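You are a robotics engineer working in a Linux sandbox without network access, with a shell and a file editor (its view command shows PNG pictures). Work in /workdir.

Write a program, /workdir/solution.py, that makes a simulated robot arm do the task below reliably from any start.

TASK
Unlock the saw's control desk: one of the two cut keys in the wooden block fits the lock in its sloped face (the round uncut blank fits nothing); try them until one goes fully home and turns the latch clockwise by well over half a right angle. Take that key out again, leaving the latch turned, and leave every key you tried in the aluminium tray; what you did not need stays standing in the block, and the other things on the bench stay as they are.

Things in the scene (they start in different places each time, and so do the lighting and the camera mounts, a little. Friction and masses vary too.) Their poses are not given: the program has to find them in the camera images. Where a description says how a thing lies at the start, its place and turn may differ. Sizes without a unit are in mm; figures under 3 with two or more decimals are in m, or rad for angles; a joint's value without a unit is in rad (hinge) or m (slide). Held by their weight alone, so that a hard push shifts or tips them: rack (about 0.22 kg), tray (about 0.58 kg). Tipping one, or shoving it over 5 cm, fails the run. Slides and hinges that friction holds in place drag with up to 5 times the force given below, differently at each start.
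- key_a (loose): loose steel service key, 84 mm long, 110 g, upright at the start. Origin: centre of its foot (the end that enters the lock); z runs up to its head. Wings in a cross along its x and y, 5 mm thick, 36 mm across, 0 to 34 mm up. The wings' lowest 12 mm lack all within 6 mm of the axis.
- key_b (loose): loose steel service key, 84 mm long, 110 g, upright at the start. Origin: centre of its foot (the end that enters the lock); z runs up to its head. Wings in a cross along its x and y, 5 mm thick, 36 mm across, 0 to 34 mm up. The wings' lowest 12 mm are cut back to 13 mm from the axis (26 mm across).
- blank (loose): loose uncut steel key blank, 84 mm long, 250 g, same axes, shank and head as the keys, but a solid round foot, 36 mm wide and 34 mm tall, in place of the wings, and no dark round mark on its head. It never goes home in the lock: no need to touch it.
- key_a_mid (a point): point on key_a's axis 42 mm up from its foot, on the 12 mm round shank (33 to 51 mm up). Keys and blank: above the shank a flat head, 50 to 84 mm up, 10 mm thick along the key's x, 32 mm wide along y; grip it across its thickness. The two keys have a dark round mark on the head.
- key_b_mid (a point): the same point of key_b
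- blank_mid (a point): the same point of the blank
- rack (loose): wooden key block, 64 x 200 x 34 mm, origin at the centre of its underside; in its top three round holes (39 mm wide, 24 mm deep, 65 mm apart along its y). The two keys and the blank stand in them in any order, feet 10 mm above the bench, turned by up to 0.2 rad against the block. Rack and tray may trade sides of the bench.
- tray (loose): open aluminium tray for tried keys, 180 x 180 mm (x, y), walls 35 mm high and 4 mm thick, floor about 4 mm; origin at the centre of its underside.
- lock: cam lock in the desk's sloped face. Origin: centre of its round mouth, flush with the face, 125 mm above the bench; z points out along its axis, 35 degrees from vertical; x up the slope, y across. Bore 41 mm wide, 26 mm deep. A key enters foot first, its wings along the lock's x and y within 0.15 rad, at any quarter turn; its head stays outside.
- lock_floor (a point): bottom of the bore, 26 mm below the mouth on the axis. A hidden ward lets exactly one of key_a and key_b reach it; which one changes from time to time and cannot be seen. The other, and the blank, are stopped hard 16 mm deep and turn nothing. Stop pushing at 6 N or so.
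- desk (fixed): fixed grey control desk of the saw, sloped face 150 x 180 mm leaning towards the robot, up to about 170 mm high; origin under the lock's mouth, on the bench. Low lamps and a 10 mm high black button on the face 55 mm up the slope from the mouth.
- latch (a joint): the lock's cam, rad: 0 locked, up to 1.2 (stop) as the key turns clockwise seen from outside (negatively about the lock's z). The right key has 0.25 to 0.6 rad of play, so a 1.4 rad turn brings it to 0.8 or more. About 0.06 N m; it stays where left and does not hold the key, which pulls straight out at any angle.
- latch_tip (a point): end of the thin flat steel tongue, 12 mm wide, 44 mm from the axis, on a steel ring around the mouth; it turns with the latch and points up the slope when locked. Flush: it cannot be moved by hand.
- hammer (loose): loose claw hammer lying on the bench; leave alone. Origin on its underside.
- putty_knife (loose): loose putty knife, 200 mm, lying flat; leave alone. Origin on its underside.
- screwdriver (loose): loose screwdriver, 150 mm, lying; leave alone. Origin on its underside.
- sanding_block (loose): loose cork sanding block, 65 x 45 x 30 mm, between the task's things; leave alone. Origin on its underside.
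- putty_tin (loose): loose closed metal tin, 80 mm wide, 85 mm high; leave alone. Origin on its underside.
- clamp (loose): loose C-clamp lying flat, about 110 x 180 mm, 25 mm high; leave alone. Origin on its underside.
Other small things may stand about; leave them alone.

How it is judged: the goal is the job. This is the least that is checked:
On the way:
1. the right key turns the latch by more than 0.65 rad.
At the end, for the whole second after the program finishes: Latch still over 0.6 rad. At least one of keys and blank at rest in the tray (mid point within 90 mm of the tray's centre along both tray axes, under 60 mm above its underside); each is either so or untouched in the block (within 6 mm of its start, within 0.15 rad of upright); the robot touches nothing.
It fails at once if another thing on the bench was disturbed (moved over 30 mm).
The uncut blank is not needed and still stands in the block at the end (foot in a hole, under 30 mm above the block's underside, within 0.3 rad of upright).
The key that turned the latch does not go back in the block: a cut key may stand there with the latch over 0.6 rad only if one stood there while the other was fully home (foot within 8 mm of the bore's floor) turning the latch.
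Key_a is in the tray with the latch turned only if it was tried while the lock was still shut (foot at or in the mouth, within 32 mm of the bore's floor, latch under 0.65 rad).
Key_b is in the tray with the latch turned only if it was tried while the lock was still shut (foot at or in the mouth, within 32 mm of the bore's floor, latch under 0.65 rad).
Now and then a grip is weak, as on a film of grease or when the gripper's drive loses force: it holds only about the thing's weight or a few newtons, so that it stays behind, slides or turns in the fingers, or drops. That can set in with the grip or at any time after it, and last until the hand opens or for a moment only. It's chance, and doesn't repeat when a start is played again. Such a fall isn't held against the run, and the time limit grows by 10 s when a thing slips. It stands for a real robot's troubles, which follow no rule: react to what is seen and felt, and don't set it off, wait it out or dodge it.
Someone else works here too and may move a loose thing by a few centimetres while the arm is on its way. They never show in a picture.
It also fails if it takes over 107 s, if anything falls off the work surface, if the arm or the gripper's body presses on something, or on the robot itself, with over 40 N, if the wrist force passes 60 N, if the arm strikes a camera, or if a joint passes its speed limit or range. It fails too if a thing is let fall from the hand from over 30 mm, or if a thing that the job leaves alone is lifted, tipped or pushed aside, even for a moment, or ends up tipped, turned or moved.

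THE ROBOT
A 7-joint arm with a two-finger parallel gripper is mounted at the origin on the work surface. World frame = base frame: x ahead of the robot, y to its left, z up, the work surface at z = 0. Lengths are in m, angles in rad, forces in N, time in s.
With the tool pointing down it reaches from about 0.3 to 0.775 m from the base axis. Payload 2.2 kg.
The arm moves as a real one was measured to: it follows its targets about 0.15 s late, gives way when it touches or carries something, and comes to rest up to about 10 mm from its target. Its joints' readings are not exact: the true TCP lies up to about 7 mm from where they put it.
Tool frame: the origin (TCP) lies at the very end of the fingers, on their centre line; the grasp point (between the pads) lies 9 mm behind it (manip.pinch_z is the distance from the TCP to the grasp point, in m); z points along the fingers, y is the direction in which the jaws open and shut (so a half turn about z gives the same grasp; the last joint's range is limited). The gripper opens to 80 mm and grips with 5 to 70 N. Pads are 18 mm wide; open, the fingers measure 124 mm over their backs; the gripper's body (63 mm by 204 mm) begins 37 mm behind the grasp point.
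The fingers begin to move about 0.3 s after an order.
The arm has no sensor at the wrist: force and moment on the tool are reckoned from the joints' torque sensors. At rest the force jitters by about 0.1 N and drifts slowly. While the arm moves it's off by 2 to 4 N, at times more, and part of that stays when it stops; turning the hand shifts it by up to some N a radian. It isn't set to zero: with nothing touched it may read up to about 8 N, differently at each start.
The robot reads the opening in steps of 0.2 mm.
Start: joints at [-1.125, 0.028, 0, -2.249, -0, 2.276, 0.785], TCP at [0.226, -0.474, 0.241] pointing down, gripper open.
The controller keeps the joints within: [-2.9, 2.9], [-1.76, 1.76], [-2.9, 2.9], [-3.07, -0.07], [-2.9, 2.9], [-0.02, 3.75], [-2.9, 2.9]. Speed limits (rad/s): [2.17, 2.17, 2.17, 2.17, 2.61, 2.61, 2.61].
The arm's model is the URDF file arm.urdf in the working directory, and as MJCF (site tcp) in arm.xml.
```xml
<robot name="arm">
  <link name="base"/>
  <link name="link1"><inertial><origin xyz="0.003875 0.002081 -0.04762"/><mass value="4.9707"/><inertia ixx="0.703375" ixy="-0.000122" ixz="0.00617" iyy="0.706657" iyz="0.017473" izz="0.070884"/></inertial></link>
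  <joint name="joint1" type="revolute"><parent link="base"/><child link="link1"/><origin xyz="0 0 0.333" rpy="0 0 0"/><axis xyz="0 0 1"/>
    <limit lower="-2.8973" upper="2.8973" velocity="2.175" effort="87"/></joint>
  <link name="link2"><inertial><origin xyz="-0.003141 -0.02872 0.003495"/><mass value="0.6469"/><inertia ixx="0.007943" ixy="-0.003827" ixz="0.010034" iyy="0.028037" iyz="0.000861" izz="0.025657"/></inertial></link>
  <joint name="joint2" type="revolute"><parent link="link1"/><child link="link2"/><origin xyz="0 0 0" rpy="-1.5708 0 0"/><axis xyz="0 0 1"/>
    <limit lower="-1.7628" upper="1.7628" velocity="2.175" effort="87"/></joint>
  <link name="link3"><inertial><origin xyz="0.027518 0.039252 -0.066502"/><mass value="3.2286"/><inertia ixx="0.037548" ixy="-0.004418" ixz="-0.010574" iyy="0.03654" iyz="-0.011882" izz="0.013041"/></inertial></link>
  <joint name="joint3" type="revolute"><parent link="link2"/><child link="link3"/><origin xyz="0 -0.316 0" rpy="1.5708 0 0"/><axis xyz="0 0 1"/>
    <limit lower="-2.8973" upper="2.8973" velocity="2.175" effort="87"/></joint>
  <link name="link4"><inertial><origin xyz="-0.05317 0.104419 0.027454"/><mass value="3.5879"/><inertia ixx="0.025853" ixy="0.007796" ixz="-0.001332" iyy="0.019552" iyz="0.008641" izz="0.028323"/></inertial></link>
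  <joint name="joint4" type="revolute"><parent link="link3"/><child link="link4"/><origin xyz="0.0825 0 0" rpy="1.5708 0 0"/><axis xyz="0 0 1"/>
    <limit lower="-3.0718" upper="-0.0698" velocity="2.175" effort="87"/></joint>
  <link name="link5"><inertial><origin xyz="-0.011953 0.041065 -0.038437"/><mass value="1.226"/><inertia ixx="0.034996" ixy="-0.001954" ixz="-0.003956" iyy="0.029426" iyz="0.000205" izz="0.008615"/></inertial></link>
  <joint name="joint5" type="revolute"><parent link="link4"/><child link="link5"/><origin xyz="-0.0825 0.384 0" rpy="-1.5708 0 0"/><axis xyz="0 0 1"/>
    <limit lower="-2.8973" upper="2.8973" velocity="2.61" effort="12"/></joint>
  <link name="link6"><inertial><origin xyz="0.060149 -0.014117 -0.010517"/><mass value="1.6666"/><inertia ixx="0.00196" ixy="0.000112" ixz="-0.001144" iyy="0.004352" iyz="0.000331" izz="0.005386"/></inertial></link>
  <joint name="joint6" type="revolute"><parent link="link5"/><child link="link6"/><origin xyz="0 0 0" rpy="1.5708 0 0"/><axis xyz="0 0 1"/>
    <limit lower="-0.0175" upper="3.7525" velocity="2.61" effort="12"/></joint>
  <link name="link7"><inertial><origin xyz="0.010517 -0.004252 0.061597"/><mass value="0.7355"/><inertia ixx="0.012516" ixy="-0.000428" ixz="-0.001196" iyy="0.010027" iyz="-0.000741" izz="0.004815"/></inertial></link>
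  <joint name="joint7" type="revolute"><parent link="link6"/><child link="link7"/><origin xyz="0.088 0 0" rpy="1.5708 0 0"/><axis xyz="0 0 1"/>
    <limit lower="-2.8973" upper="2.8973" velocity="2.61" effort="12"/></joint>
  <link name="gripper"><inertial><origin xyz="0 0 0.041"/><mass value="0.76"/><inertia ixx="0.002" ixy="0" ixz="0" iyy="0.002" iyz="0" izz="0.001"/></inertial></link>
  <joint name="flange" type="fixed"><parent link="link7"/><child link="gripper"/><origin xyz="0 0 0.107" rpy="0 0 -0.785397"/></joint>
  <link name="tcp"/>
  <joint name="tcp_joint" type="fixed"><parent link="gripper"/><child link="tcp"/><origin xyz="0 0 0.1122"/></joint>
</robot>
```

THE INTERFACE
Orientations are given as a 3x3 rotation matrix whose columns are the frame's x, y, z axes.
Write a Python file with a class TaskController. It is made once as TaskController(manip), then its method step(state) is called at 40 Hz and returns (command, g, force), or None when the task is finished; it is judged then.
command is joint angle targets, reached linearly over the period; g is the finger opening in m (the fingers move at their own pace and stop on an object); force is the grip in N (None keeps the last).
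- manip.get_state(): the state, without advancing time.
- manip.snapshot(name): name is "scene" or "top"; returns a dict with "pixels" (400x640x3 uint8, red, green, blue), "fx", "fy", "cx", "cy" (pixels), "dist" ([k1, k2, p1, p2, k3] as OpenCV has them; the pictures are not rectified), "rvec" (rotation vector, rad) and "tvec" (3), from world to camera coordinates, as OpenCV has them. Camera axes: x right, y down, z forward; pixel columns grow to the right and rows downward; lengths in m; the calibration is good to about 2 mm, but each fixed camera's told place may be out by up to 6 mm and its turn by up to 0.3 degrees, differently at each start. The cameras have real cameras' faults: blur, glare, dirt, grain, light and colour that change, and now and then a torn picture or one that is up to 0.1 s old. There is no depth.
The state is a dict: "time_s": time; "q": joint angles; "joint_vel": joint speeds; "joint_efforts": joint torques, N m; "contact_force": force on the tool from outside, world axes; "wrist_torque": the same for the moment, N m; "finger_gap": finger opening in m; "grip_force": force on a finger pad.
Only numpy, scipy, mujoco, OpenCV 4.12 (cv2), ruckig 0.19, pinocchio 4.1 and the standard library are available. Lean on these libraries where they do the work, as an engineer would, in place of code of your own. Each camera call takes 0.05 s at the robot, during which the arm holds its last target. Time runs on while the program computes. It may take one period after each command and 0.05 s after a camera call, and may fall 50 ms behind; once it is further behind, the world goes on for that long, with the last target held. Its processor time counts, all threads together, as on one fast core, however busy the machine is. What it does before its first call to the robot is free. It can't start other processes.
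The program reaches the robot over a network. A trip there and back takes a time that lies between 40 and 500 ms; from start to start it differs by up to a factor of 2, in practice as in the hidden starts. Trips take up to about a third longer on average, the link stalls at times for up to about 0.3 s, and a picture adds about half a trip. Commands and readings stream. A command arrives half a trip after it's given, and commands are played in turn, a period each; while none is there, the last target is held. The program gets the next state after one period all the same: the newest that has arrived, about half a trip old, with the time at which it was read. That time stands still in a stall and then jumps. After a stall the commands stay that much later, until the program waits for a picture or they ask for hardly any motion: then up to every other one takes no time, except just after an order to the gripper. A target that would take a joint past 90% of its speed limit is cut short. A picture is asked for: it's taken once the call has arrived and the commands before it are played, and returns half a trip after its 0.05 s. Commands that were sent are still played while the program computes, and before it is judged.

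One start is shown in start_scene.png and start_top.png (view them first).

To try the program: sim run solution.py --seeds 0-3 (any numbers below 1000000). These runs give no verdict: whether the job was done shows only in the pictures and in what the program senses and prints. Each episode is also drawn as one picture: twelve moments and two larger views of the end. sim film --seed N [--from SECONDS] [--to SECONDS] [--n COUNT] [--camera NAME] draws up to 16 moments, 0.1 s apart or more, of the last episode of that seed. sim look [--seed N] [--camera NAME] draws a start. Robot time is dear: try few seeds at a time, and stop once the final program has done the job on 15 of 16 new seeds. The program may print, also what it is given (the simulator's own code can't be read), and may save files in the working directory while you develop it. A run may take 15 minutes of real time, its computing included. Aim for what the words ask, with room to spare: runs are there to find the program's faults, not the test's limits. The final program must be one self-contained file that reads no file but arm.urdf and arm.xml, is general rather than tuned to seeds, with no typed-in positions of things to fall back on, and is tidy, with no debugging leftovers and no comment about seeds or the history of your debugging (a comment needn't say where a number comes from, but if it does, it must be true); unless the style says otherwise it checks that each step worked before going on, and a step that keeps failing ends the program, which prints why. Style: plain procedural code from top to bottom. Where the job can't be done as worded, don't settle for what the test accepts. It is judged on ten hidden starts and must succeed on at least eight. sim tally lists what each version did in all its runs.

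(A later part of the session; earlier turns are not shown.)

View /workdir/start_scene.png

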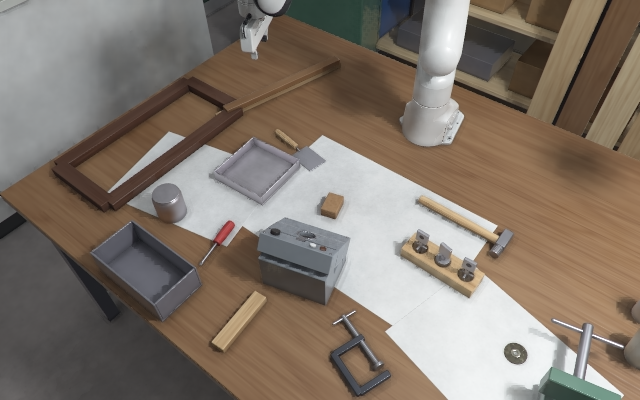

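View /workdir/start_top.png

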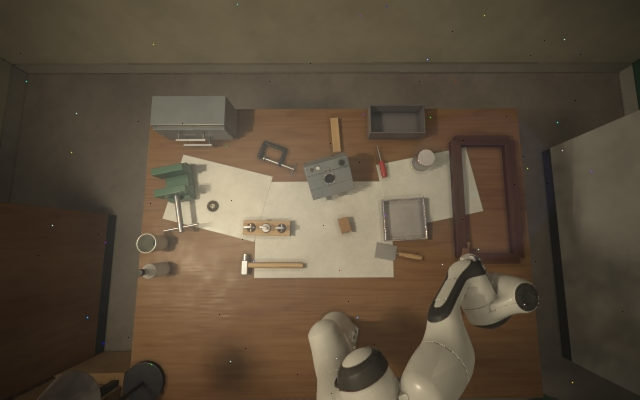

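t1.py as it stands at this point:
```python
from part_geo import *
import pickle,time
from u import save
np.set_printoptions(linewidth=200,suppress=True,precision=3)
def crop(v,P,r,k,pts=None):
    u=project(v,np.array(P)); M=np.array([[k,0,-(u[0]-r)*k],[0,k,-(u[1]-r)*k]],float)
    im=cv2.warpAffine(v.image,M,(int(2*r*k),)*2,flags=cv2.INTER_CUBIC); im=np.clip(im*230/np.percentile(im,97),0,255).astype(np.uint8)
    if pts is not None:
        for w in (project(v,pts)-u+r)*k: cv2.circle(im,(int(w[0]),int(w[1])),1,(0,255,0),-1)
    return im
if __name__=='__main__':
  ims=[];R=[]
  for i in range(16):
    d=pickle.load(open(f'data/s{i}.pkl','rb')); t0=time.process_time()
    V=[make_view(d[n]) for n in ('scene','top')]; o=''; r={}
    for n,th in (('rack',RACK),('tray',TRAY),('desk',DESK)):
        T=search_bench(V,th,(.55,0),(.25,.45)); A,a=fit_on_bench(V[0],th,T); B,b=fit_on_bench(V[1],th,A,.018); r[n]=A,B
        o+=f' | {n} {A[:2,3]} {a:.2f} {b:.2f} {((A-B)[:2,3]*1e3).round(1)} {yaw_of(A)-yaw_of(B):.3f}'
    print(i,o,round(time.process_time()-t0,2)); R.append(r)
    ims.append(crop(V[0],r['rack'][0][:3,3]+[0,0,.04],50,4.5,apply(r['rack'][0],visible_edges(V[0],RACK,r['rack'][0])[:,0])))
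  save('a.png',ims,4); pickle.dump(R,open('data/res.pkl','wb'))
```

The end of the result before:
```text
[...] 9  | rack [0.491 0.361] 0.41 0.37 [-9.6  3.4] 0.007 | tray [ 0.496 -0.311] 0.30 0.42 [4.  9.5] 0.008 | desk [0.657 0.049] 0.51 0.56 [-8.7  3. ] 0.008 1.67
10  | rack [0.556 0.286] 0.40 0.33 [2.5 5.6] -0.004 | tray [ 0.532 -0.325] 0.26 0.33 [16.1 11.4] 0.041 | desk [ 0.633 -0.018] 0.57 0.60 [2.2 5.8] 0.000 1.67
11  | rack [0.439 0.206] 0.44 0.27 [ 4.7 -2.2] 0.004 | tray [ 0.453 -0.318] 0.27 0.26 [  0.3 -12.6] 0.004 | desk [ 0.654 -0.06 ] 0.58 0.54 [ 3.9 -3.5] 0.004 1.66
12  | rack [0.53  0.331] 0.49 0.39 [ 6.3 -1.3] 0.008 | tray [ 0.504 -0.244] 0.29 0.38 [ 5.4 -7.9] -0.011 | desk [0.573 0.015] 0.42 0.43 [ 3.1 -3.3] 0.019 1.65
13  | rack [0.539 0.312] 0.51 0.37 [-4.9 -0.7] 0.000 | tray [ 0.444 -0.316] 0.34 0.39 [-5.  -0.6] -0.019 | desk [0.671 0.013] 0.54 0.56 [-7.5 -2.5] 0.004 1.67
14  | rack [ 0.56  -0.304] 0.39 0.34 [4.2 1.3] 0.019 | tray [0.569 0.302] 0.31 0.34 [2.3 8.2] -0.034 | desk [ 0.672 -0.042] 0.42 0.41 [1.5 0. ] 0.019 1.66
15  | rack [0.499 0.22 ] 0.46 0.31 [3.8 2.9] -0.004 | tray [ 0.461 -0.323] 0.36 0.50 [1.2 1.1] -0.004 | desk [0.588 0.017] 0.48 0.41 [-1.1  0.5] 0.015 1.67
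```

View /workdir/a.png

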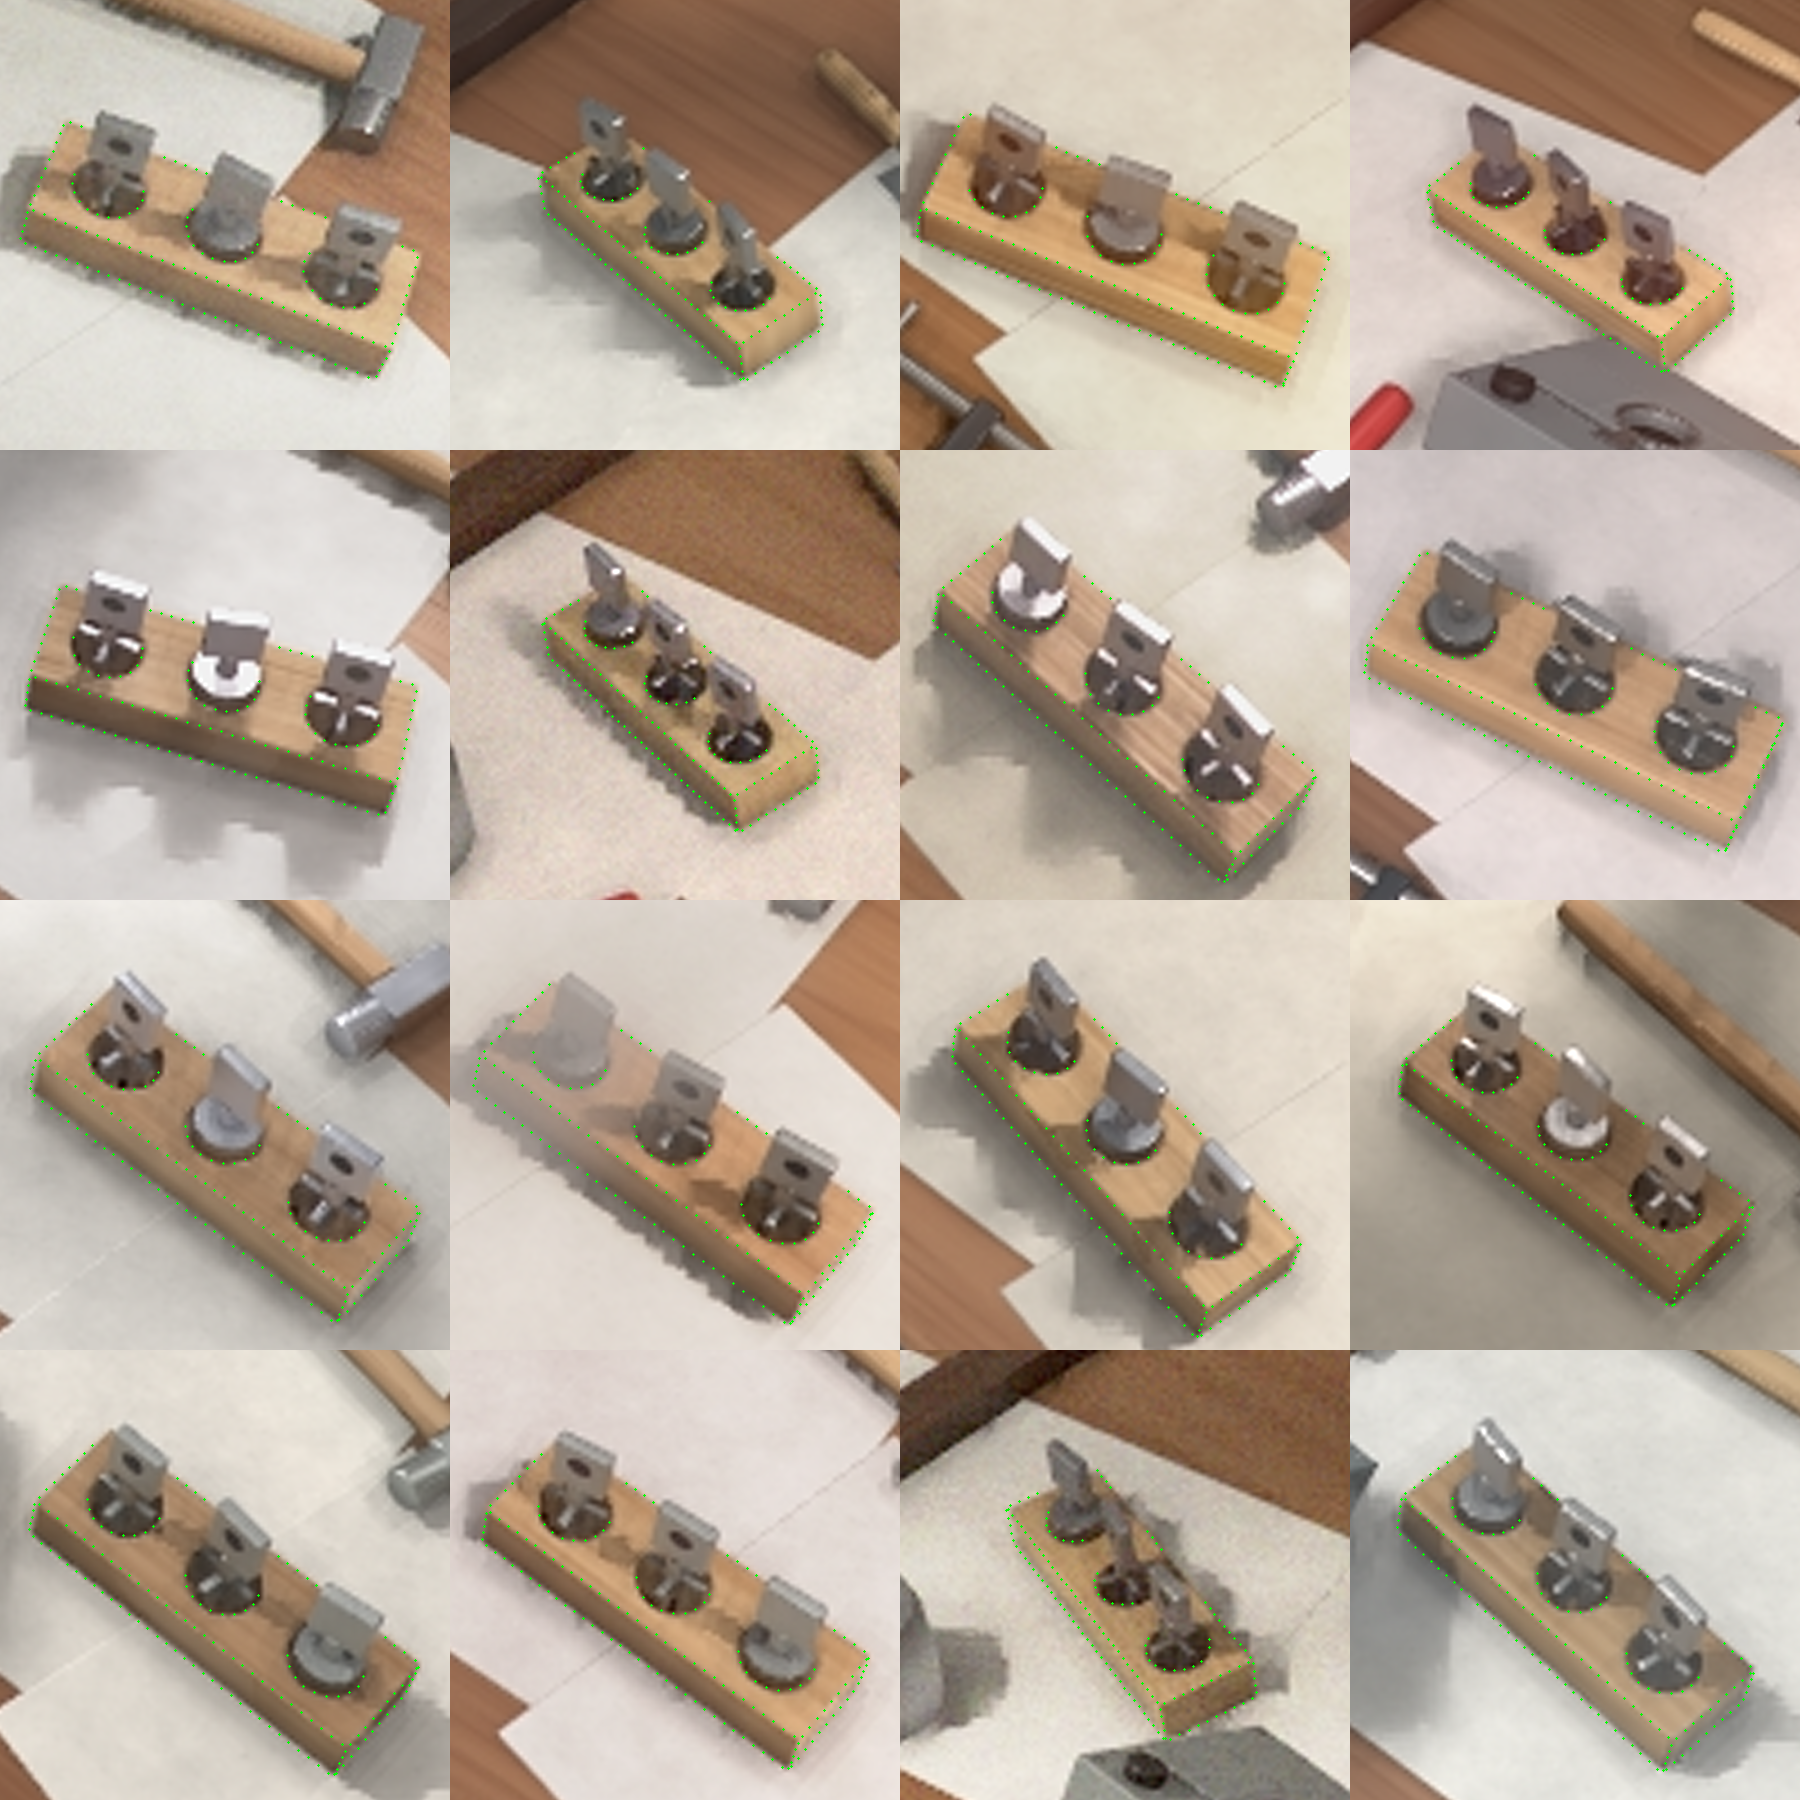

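```bash
cd /workdir; cat > t2.py <<'E'
from t1 import *
R=pickle.load(open('data/res.pkl','rb')); lab=[1,1,1,0,1,0,0,0,1,0,1,1,2,2,0,0]; ims=[]
def feats(v,T):
    out=[]
    for y in HOLES:
        K=T@pose(0,y,KEY_FOOT_Z)
        g=v.image.mean(2)
        def lev(P,bl=True):
            W=apply(K,P); W=W[unhidden(v,W,[(KEYS[0],K)])] if bl else W
            return sample(v,v.image,W[None])[0]
        quad=np.array([[r*np.cos(a+d),r*np.sin(a+d),.0345] for a in np.pi/4+np.arange(4)*np.pi/2 for d in(-.25,0,.25) for r in (.011,.014)])
        wood=np.array([[x,yy,.024] for x in (-.026,.026) for yy in (-.03,-.02,-.01,0,.01,.02,.03)])
        q=lev(quad); w=np.median(lev(wood),0)
        q=np.median(q,0)
        face=np.array([[.0055,a,.069+b] for a in np.arange(-.012,.0121,.002) for b in np.arange(-.012,.0121,.002)])
        f=lev(face,False).mean(1); rr=np.hypot(face[:,1],face[:,2]-.069)
        out.append([np.log(q.mean()/w.mean()),np.log(q[2]/q[0])-np.log(w[2]/w[0]),np.log(f[rr<.004].mean()/np.median(f[rr>.009])), np.log(q[2]/w[2])])
    return np.array(out)
for i in range(16):
    d=pickle.load(open(f'data/s{i}.pkl','rb')); V=[make_view(d[n]) for n in ('scene','top')]
    F=np.hstack([feats(v,T) for v,T in zip(V,R[i]['rack'])]); k=lab[i]
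    print(i,F[k]-np.delete(F,k,0).max(0))
    T=R[i]['tray'][0]; ims.append(crop(V[0],T[:3,3],60,3.75,apply(T,visible_edges(V[0],TRAY,T)[:,0])))
save('a.png',ims,4)
E
python t2.py
```

View /workdir/a.png

```text
0 [ 0.402  0.22   0.511  0.539  0.479  0.164 -0.105  0.572]
1 [ 0.231  0.183  0.331  0.356  0.621  0.155 -0.121  0.712]
2 [0.513 0.578 0.37  0.918 1.124 0.42  0.039 1.363]
3 [0.335 0.273 0.322 0.489 0.519 0.305 0.026 0.692]
4 [1.181 0.295 0.424 1.328 0.833 0.621 0.064 1.2  ]
5 [0.877 0.302 0.463 1.042 0.66  0.207 0.042 0.76 ]
6 [1.119 0.153 0.397 1.197 0.509 0.231 0.006 0.683]
7 [0.35  0.067 0.139 0.404 0.569 0.351 0.052 0.771]
8 [ 0.774  0.314  0.39   0.938  0.483  0.442 -0.027  0.723]
9 [ 0.572 -0.042  0.229  0.534  0.691  0.143 -0.045  0.769]
10 [0.678 0.226 0.238 0.82  0.647 0.277 0.055 0.853]
11 [ 1.301  0.366  0.628  1.498  0.047 -0.046  0.003  0.047]
12 [0.867 0.229 0.515 0.996 0.857 0.283 0.104 1.009]
13 [ 0.542  0.37   0.612  0.747  0.856 -0.028  0.071  0.833]
14 [ 0.49   0.359  0.016  0.678  0.541  0.221 -0.067  0.667]
15 [ 0.537  0.056  0.365  0.569  0.789  0.314 -0.015  0.965]
```

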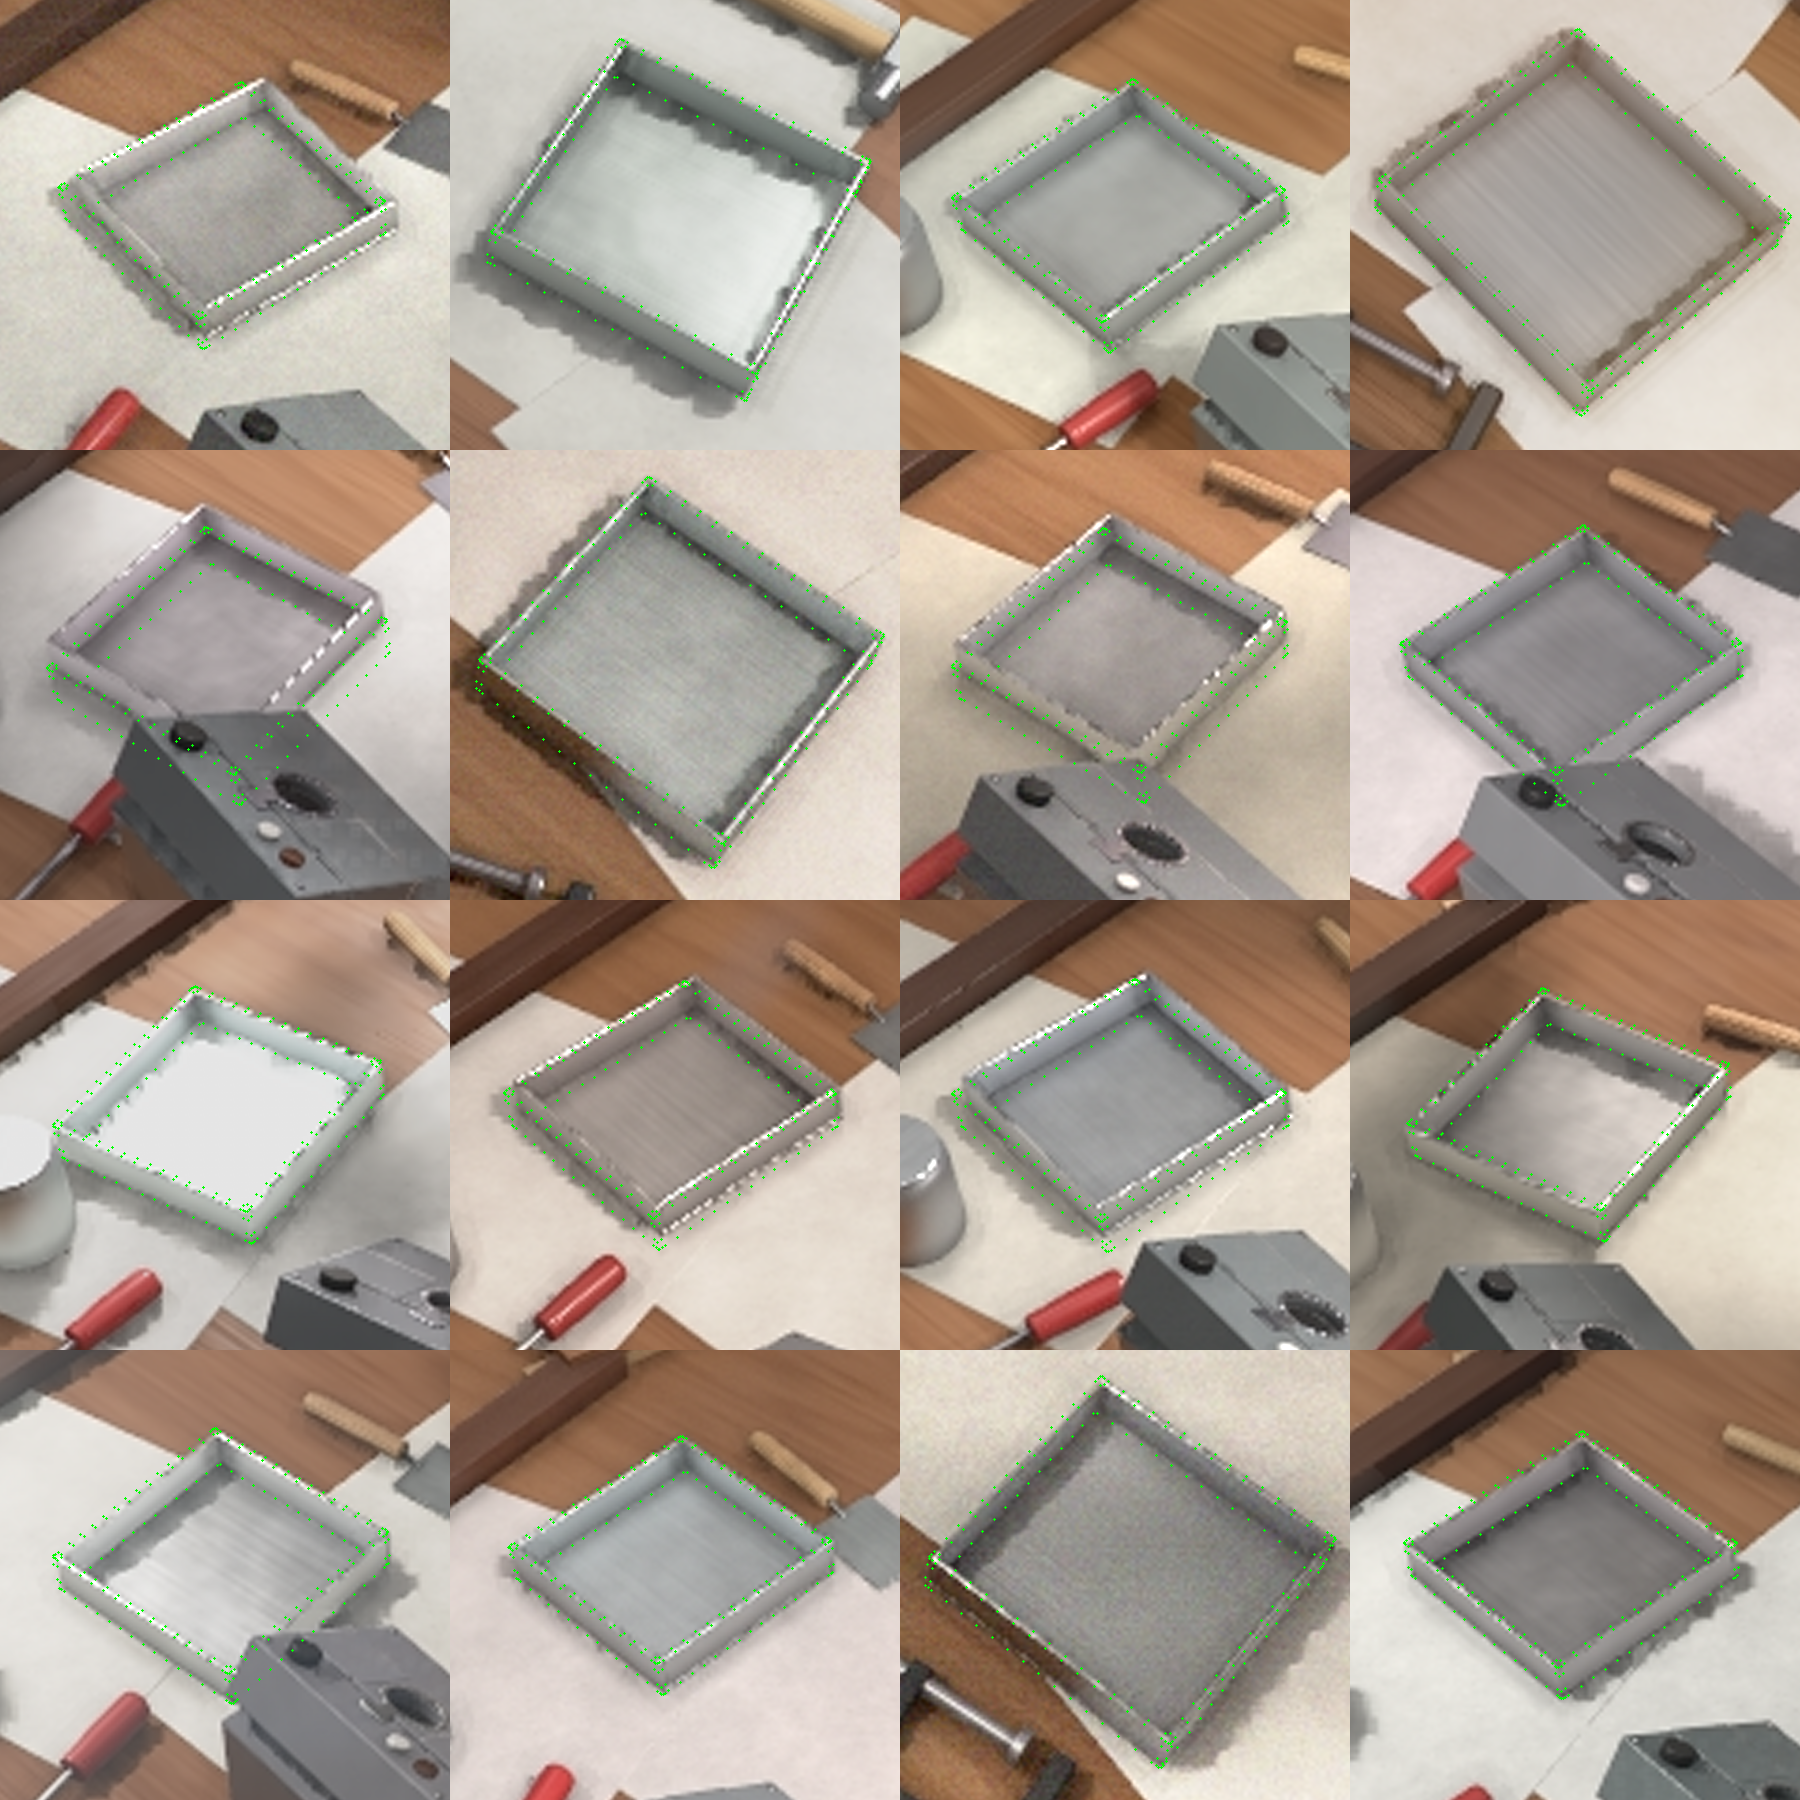

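```bash
cd /workdir; cat > t3.py <<'E'
from t1 import *
R=pickle.load(open('data/res.pkl','rb'))
def ring(h,z,st=.006):
    p=[(h,h,z),(-h,h,z),(-h,-h,z),(h,-h,z)]; return [segment(p[i-1],p[i],st) for i in range(4)]
solid=lambda h,z:box((-h,h),(-h,h),(0,z))
C={'solid':shape([solid(.09,.035)],.006),'solid92':shape([solid(.092,.036)],.006),'solid94':shape([solid(.094,.038)],.006),'s88':shape([solid(.089,.033)],.006)}
E={k:[] for k in C}
for i in range(16):
    d=pickle.load(open(f'data/s{i}.pkl','rb')); V=[make_view(d[n]) for n in ('scene','top')]; o=''
    for k,th in C.items():
        T=search_bench(V[:1],th,R[i]['tray'][1][:2,3],(.07,.07)); A,a=fit_on_bench(V[0],th,T,.006); B,b=fit_on_bench(V[1],th,R[i]['tray'][1])
        e=((A-B)-(R[i]['desk'][0]-R[i]['desk'][1]))[:2,3]*1e3; E[k].append(e); o+=f' | {e.round(0)} {a:.2f} {b:.2f}'
    print(i,o)
for k in E: print(k,np.mean(E[k],0),np.std(E[k],0))
E
python t3.py
```

```text
0  | [19. -3.] 0.33 0.42 | [5. 0.] 0.36 0.43 | [4. 6.] 0.33 0.45 | [ 17. -12.] 0.37 0.40
1  | [-4. 17.] 0.37 0.46 | [-0.  8.] 0.37 0.49 | [3. 6.] 0.37 0.54 | [-7. 21.] 0.39 0.49
2  | [ 8. 13.] 0.35 0.38 | [ 5. 15.] 0.35 0.35 | [20. -2.] 0.34 0.35 | [ 8. 14.] 0.40 0.38
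3  | [2. 0.] 0.41 0.46 | [13. -3.] 0.42 0.36 | [22.  3.] 0.39 0.39 | [2. 1.] 0.41 0.49
4  | [6. 8.] 0.23 0.42 | [4. 6.] 0.22 0.37 | [ 3. 11.] 0.22 0.33 | [5. 9.] 0.24 0.43
5  | [-6. -1.] 0.44 0.45 | [-3. -3.] 0.37 0.41 | [  5. -14.] 0.39 0.39 | [-7. -3.] 0.44 0.48
6  | [-6.  9.] 0.30 0.29 | [4. 5.] 0.30 0.33 | [0. 0.] 0.30 0.34 | [-6.  1.] 0.31 0.31
7  | [-4. -5.] 0.42 0.39 | [-8. -4.] 0.36 0.33 | [-12.  10.] 0.30 0.30 | [-4. -6.] 0.40 0.41
8  | [-3.  8.] 0.35 0.39 | [ 3. -4.] 0.32 0.41 | [10. -0.] 0.31 0.36 | [2. 7.] 0.37 0.38
9  | [4. 0.] 0.36 0.49 | [5. 3.] 0.35 0.46 | [5. 1.] 0.33 0.42 | [20. -0.] 0.35 0.51
10  | [4. 3.] 0.31 0.40 | [8. 0.] 0.33 0.40 | [4. 4.] 0.29 0.37 | [19. -1.] 0.29 0.39
11  | [-7. -1.] 0.37 0.32 | [14.  0.] 0.34 0.33 | [13. -2.] 0.32 0.30 | [-6. -8.] 0.39 0.35
12  | [ 2. -0.] 0.37 0.46 | [ 1. -0.] 0.29 0.43 | [ 5. 15.] 0.22 0.36 | [ 1. -3.] 0.36 0.48
13  | [ 2. -4.] 0.42 0.48 | [4. 1.] 0.39 0.47 | [10.  5.] 0.36 0.42 | [ 2. -4.] 0.40 0.49
14  | [-0. 29.] 0.34 0.41 | [-2. 27.] 0.32 0.38 | [ 8. 14.] 0.32 0.35 | [ 1. 30.] 0.36 0.43
15  | [ 2. 16.] 0.38 0.55 | [3. 4.] 0.37 0.49 | [5. 4.] 0.36 0.47 | [ 1. -1.] 0.43 0.56
solid [1.186 5.557] [6.433 9.047]
solid92 [3.5   3.538] [5.196 7.766]
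solid94 [6.566 3.866] [7.704 6.858]
s88 [2.969 2.84 ] [ 8.552 10.539]
```

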